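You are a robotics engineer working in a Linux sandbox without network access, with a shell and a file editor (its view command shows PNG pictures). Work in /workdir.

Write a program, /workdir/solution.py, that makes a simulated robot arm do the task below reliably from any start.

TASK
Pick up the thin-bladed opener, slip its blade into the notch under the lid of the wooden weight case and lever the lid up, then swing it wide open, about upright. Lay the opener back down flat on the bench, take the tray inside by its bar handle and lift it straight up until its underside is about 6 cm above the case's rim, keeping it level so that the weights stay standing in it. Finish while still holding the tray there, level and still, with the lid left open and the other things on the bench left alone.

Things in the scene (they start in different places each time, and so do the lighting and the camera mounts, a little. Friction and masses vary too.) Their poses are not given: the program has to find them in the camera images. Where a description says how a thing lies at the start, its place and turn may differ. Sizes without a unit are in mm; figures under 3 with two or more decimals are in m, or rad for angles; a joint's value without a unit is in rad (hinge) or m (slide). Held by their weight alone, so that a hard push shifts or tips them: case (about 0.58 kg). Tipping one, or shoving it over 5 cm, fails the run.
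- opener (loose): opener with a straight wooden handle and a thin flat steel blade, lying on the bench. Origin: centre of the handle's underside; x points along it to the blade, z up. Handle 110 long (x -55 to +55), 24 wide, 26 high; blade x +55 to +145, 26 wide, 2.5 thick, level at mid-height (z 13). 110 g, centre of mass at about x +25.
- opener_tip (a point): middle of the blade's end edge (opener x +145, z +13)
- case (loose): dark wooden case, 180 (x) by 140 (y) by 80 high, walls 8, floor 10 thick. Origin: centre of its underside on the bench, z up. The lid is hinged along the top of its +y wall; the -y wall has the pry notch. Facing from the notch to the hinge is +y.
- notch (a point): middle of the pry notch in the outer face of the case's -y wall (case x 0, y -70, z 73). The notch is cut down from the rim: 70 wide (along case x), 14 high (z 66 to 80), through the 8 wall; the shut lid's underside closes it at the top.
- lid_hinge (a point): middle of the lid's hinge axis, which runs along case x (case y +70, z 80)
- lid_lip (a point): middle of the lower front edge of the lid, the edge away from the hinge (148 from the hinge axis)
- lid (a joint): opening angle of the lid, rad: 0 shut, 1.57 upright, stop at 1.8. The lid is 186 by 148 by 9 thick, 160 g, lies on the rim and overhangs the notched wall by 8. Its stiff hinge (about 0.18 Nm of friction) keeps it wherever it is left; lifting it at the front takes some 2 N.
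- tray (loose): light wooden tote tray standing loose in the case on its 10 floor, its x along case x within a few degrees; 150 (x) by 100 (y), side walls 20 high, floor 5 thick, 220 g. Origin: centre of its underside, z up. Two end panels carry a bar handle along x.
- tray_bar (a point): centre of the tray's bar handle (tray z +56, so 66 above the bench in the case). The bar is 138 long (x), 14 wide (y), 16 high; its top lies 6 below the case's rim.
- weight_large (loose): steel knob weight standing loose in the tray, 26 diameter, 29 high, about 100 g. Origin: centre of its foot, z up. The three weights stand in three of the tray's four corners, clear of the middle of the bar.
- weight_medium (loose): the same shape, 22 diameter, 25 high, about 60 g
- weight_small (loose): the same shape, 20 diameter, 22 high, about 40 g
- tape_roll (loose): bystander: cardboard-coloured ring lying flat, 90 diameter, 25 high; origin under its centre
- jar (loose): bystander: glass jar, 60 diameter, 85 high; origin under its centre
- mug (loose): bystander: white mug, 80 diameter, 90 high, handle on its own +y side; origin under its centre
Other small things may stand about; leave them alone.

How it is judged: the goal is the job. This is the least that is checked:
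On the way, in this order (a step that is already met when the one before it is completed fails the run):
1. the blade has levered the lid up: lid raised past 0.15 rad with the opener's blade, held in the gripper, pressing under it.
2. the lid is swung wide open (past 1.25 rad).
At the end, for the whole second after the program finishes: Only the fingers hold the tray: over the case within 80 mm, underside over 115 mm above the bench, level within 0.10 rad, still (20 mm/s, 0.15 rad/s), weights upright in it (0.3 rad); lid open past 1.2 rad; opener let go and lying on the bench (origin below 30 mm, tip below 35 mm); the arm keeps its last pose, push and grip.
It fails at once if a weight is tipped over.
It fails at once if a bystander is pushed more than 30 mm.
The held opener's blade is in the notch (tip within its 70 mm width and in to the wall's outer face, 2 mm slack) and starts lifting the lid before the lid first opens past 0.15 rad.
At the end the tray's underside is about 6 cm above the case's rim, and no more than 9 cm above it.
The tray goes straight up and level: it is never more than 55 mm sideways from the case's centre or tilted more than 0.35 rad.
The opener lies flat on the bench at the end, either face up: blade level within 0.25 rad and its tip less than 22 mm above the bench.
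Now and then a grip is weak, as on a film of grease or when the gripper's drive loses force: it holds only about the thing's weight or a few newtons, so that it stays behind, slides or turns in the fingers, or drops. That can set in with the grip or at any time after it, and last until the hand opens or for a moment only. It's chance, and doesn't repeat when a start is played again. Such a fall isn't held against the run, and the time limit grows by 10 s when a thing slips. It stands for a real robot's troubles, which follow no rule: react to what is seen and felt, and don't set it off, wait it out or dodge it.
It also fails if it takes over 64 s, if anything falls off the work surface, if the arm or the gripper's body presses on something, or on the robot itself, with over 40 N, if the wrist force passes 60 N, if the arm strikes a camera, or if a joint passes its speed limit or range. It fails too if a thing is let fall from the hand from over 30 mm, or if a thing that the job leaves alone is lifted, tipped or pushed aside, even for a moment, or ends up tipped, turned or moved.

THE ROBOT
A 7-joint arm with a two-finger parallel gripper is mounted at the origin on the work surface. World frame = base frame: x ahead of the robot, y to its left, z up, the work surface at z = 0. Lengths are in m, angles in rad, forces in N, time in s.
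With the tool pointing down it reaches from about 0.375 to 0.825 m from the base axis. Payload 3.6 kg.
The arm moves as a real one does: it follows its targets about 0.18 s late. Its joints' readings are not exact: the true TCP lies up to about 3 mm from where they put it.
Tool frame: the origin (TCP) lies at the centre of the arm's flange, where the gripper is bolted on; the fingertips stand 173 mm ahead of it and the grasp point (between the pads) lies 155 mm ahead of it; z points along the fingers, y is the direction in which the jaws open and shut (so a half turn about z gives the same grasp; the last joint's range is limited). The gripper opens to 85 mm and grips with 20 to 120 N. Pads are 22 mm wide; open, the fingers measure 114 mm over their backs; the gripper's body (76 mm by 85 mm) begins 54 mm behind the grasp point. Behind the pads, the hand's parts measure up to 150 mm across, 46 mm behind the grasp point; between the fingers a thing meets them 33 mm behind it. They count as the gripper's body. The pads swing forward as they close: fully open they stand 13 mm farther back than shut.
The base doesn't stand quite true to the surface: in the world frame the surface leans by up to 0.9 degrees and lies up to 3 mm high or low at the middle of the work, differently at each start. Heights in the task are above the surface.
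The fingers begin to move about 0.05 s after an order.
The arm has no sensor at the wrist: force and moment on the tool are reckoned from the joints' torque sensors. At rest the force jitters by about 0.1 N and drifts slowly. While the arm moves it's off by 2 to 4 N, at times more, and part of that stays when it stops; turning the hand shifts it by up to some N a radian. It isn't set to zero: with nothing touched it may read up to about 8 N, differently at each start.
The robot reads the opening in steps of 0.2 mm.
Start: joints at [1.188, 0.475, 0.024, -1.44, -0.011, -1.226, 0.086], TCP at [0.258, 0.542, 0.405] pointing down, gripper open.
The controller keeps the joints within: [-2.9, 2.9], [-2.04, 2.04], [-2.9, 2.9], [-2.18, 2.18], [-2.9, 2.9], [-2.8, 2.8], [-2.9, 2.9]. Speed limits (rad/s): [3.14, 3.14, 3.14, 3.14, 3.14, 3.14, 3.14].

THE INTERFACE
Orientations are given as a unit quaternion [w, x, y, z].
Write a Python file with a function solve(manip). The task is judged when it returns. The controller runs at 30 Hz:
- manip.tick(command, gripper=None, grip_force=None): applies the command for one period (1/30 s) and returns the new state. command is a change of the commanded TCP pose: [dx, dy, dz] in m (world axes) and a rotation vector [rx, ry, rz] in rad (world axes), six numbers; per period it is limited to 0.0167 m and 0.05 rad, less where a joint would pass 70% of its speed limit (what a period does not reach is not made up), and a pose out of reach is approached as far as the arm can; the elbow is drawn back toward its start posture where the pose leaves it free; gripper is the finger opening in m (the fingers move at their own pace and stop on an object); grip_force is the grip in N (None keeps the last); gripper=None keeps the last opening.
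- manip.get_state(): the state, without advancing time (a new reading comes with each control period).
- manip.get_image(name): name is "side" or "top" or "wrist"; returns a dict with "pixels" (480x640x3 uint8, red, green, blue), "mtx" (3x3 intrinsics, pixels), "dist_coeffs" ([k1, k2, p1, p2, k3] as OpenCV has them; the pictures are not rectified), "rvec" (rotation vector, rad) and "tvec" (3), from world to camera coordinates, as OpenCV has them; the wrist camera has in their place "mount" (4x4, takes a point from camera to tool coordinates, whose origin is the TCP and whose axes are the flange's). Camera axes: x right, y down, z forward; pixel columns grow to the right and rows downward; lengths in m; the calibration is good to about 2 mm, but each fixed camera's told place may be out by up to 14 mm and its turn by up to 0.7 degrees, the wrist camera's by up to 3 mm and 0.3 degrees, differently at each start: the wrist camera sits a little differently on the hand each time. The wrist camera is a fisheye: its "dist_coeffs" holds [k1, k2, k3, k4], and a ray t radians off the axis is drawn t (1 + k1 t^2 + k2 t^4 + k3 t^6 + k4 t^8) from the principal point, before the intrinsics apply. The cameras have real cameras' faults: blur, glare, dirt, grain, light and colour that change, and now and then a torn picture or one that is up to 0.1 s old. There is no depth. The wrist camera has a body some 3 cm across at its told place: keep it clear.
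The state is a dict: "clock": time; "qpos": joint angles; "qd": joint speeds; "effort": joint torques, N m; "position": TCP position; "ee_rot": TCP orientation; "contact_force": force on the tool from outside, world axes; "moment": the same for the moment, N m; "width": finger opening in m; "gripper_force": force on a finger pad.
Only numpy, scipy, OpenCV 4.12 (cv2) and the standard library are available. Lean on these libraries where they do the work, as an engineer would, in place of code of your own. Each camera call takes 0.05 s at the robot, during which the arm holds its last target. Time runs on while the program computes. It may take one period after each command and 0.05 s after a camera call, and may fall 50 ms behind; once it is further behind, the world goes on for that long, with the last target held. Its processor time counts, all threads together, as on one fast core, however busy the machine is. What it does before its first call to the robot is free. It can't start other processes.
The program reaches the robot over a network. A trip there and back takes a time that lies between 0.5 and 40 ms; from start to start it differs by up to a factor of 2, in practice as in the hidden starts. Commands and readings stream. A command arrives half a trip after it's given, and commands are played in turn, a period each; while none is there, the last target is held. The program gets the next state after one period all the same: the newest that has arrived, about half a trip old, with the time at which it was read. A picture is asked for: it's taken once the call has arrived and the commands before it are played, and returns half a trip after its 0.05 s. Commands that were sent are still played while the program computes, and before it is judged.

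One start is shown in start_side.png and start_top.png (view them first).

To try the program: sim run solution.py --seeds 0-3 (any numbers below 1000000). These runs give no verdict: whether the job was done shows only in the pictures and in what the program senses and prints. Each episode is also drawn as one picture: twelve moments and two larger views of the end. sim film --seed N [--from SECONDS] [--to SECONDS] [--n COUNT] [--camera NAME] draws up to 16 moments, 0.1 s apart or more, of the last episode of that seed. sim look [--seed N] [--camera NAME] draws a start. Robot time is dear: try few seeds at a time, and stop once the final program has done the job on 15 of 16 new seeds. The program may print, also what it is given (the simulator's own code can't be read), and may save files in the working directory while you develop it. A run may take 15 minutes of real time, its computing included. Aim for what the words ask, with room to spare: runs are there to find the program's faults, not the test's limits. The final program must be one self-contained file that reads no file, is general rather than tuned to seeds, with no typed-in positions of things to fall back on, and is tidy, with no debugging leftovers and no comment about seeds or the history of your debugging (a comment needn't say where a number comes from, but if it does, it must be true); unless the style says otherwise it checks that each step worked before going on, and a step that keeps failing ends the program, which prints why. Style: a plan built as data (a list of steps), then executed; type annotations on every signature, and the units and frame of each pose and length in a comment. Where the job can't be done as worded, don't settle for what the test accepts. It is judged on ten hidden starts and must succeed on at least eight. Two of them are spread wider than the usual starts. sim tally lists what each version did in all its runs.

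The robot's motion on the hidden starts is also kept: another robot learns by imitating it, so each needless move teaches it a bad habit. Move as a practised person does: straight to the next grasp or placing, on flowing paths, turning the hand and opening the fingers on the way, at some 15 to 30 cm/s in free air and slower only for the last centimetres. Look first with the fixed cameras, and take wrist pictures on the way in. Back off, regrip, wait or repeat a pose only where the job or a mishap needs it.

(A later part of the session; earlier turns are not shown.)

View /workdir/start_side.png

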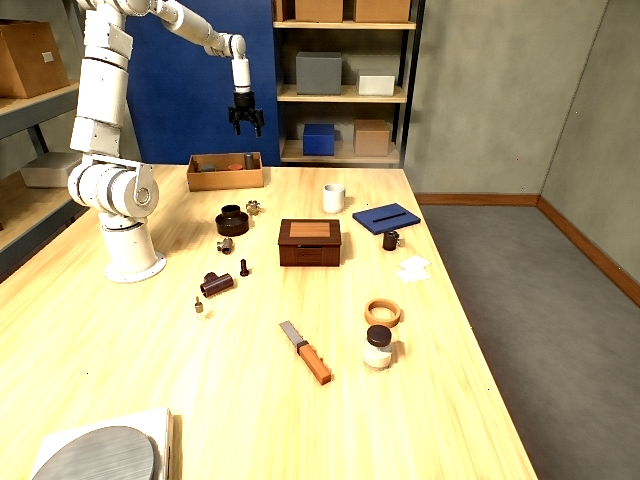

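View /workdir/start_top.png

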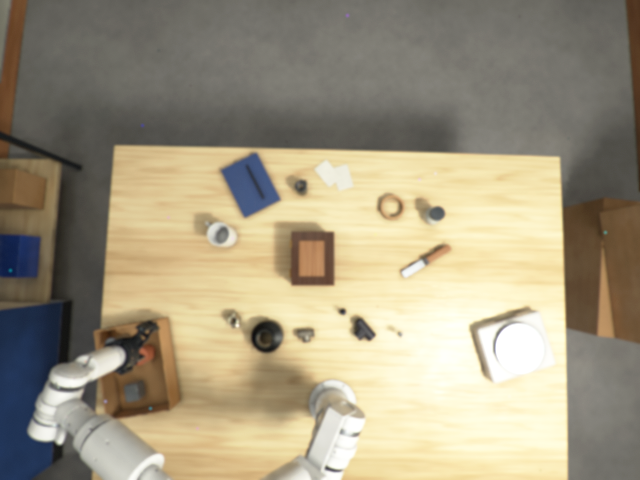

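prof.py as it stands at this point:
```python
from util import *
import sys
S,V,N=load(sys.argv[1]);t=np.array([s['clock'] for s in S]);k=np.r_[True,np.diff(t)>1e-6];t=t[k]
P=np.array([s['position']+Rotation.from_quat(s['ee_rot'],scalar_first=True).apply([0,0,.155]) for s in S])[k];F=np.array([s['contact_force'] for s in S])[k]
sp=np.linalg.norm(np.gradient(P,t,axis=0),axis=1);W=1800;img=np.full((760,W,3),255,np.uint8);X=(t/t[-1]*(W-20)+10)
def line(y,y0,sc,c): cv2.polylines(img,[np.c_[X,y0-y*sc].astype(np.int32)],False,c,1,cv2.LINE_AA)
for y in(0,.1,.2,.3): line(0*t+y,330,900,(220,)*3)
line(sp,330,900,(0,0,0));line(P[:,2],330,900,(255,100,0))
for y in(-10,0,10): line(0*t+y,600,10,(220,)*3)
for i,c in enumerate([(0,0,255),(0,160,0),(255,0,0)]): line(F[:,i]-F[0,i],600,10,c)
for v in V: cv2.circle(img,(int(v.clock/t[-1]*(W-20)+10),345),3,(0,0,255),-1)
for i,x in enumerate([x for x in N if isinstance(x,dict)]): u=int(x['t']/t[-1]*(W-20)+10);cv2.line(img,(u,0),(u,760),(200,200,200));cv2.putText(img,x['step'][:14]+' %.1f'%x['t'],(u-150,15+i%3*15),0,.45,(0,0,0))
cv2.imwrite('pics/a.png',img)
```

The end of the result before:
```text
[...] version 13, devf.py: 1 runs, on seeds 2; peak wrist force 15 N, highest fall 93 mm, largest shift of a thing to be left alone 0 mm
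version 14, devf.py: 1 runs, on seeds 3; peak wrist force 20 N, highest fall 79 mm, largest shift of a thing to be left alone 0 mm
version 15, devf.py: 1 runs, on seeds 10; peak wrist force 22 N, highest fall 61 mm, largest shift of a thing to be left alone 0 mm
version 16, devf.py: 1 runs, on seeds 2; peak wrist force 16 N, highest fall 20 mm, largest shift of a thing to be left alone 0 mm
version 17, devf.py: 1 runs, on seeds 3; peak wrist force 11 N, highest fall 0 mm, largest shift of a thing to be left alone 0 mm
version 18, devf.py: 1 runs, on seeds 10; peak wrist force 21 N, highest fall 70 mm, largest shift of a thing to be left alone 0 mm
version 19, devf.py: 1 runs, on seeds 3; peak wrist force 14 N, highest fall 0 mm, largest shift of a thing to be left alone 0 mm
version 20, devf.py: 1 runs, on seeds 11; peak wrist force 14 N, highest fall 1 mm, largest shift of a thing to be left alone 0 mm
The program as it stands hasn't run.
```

View /workdir/pics/film_45_11.png

```bash
cd /workdir && python3 prof.py h_11; cat mkfault.py; cat src/rec.py src/trace.py util.py; ls data
```

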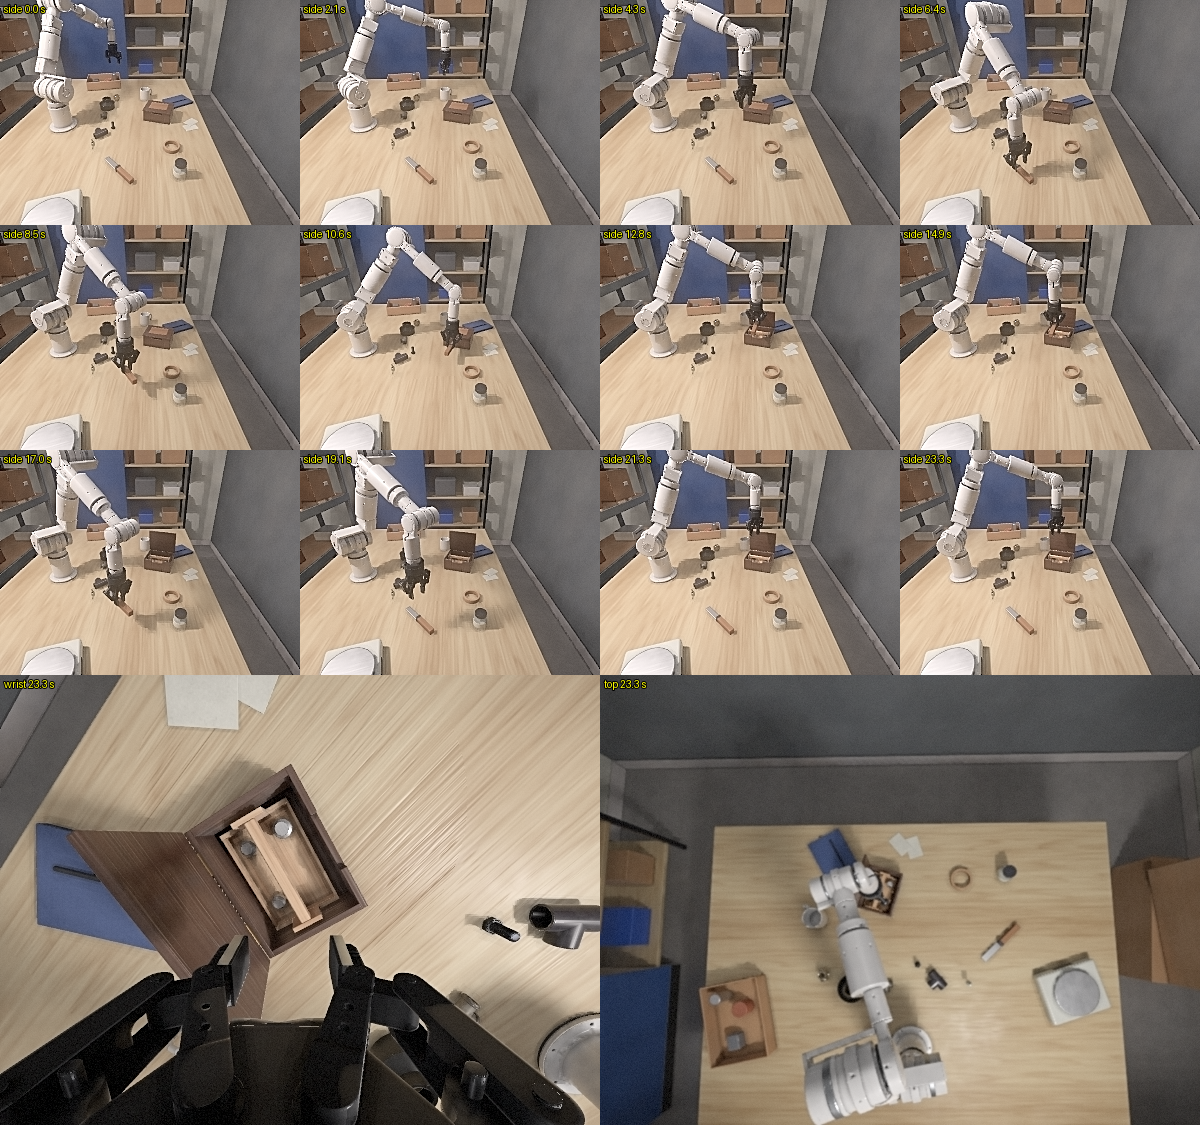

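```text
# usage: mkfault.py 'step-prefix,delay,kind[,duration]' ...   kinds: fake (reports low force), drop, loose, 
import sys
F=[a.split(',') for a in sys.argv[1:]]
open('devf.py','w').write(open('dev.py').read()+'''
LIVE=True;FAULTS=%r;ACTIVE=None;STEP=('',0)
def fault(g,f):
    global ACTIVE
    now=JOB.arm.clock
    if ACTIVE is None and FAULTS and STEP[0].startswith(FAULTS[0][0]) and now>STEP[1]+float(FAULTS[0][1]):
        a=FAULTS.pop(0);ACTIVE=(a[2],now+float(a[3]) if len(a)>3 else 1e9,JOB.holding.thickness);_log('FAULT',a)
    if ACTIVE and (g>0.03 or now>ACTIVE[1]): ACTIVE=None
    if not ACTIVE: return g,f,None
    if ACTIVE[0]=='fake': return g,f,dict(gripper_force=7.)
    if ACTIVE[0]=='drop': return ACTIVE[2]+.01,f,None
    if ACTIVE[0]=='loose': return ACTIVE[2]-.0002,20,dict(gripper_force=40.)
'''%F)

import pickle as _pk, time as _tm, traceback as _tb
LIVE=False
def fault(g,f): return g,f,None
class _Rec:
    def __init__(s,m): s.m=m; s.states=[]; s.pics=[]; s.notes=[]
    def tick(s,c,gripper=None,grip_force=None):
        g,f,fake=fault(gripper,grip_force)
        st=s.m.tick(c,gripper=g,grip_force=f)
        if fake: st=dict(st,**fake)
        if len(s.states)%10==0 and LIVE: _pk.dump((s.states,[],s.notes),open('data/live.pkl','wb'))
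        s.states.append(dict(st,cmd=np.array(c),grip=gripper)); return st
    def get_state(s):
        st=s.m.get_state(); s.states.append(dict(st)); return st
    def get_image(s,n):
        im=s.m.get_image(n); s.pics.append((n,s.m.get_state()['clock'],im)); return im
_solve=solve
def solve(manip):
    global REC
    REC=_Rec(manip)
    try: _solve(REC)
    except BaseException: print(_tb.format_exc())
    _S=REC.states; _t=np.array([x['clock'] for x in _S]); _k=np.r_[True,np.diff(_t)>1e-6]; _t=_t[_k]
    _q=np.array([x['qpos'] for x in _S])[_k]; _d=np.array([x['qd'] for x in _S])[_k]; _e=np.abs(_d-np.gradient(_q,_t,axis=0)).max(1)
    print('BUZZ %.2f'%_e.max(),' '.join('%.2f:%.1f'%(a,b) for a,b in zip(_t,_e) if b>.35))
    name='data/r_%d.pkl'%(_tm.time_ns()%10**12)
    print('SAVED',name)
    _pk.dump((REC.states,REC.pics,REC.notes),open(name,'wb'))

np.set_printoptions(precision=1,suppress=True,linewidth=200)
def _show(T): return '%s %s'%((T[:3,3]*1e3).round(1),np.degrees(Rotation.from_matrix(T[:3,:3]).as_euler('ZYX')).round(1))
def _log(*a): REC.notes.append('%.2f '%REC.states[-1]['clock']+' '.join(map(str,a)))
def _wrap(cls,name):
    f=getattr(cls,name)
    def g(self,*a,**k):
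        r=f(self,*a,**k); _log('   ',name,self.name,_show(r.frame),'sup %.2f'%r.support); return r
    setattr(cls,name,g)
_wrap(Thing,'near');_wrap(Thing,'in_fingers')
_tb0=tray_balance
def tray_balance(f):
    r=_tb0(f); _log('    balance %.1f'%(r*1e3)); return r
def _step(s):
    def act(job):
        global JOB,STEP
        JOB=job;STEP=(s.name,job.arm.clock)
        _log(s.name)
        try: s.act(job)
        except Mishap as m: _log('!!',m); raise
        finally: REC.notes.append(dict(step=s.name,t=job.arm.clock,case=job.case,opener=job.opener,tray=job.tray,held=job.held,hand=job.arm.hand))
    return Step(s.name,act,s.needed)
PLAN=[_step(s) for s in PLAN]
import pickle
from vis import *
np.set_printoptions(precision=2,suppress=True,linewidth=200)
def load(name):
    S,pics,notes=pickle.load(open('/workdir/data/%s.pkl'%name,'rb'));track=[]
    for s in S:
        f=pose(*s['position']);f[:3,:3]=Rotation.from_quat(s['ee_rot'],scalar_first=True).as_matrix();track.append((s['clock'],f@HAND_ON_FLANGE))
    V=[]
    for n,c,p in pics:
        if n!='wrist': v=View(p,np.linalg.inv(shifted(np.eye(4),np.r_[p['tvec'],p['rvec']])))
        else:
            oh=np.linalg.inv(HAND_ON_FLANGE)@p['mount'];e,h=(pose_at(track,c-PICTURE_AGE+dt) for dt in(-.04,0))
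            w=[s['width'] for s in S if s['clock']<=c][-1]
            v=View(p,h@oh,h,w,shift_between(e@oh,h@oh)/.04)
        v.name=n;v.clock=c;V.append(v)
    return S,V,notes
def bgr(v): return v.picture['pixels'][:,:,::-1].copy()
def draw(v,shape,T,img,col=(0,255,0),s=1):
    e=v.edges(shape,T,.004)
    for u in v.project(apply(T,e.points)): cv2.circle(img,tuple(np.round((u+.5)*s-.5).astype(int)),1 if s>1 else 0,col,-1)
def show(T): return '%s %s'%((T[:3,3]*1e3).round(1),np.degrees(Rotation.from_matrix(T[:3,:3]).as_euler('ZYX')).round(1))
a_1.pkl
b_4.pkl
b_5.pkl
b_6.pkl
b_7.pkl
b_8.pkl
b_9.pkl
cal_20.pkl
cal_21.pkl
cal_22.pkl
f_0.pkl
g_10.pkl
g_2.pkl
g_3.pkl
h_11.pkl
h_3.pkl
live.pkl
p1.pkl
start_0.pkl
start_1.pkl
start_10.pkl
start_11.pkl
start_2.pkl
start_3.pkl
start_4.pkl
start_5.pkl
start_6.pkl
start_7.pkl
start_8.pkl
start_9.pkl
t1_20.pkl
t1_21.pkl
t1_22.pkl
t2_22.pkl
t2_23.pkl
```

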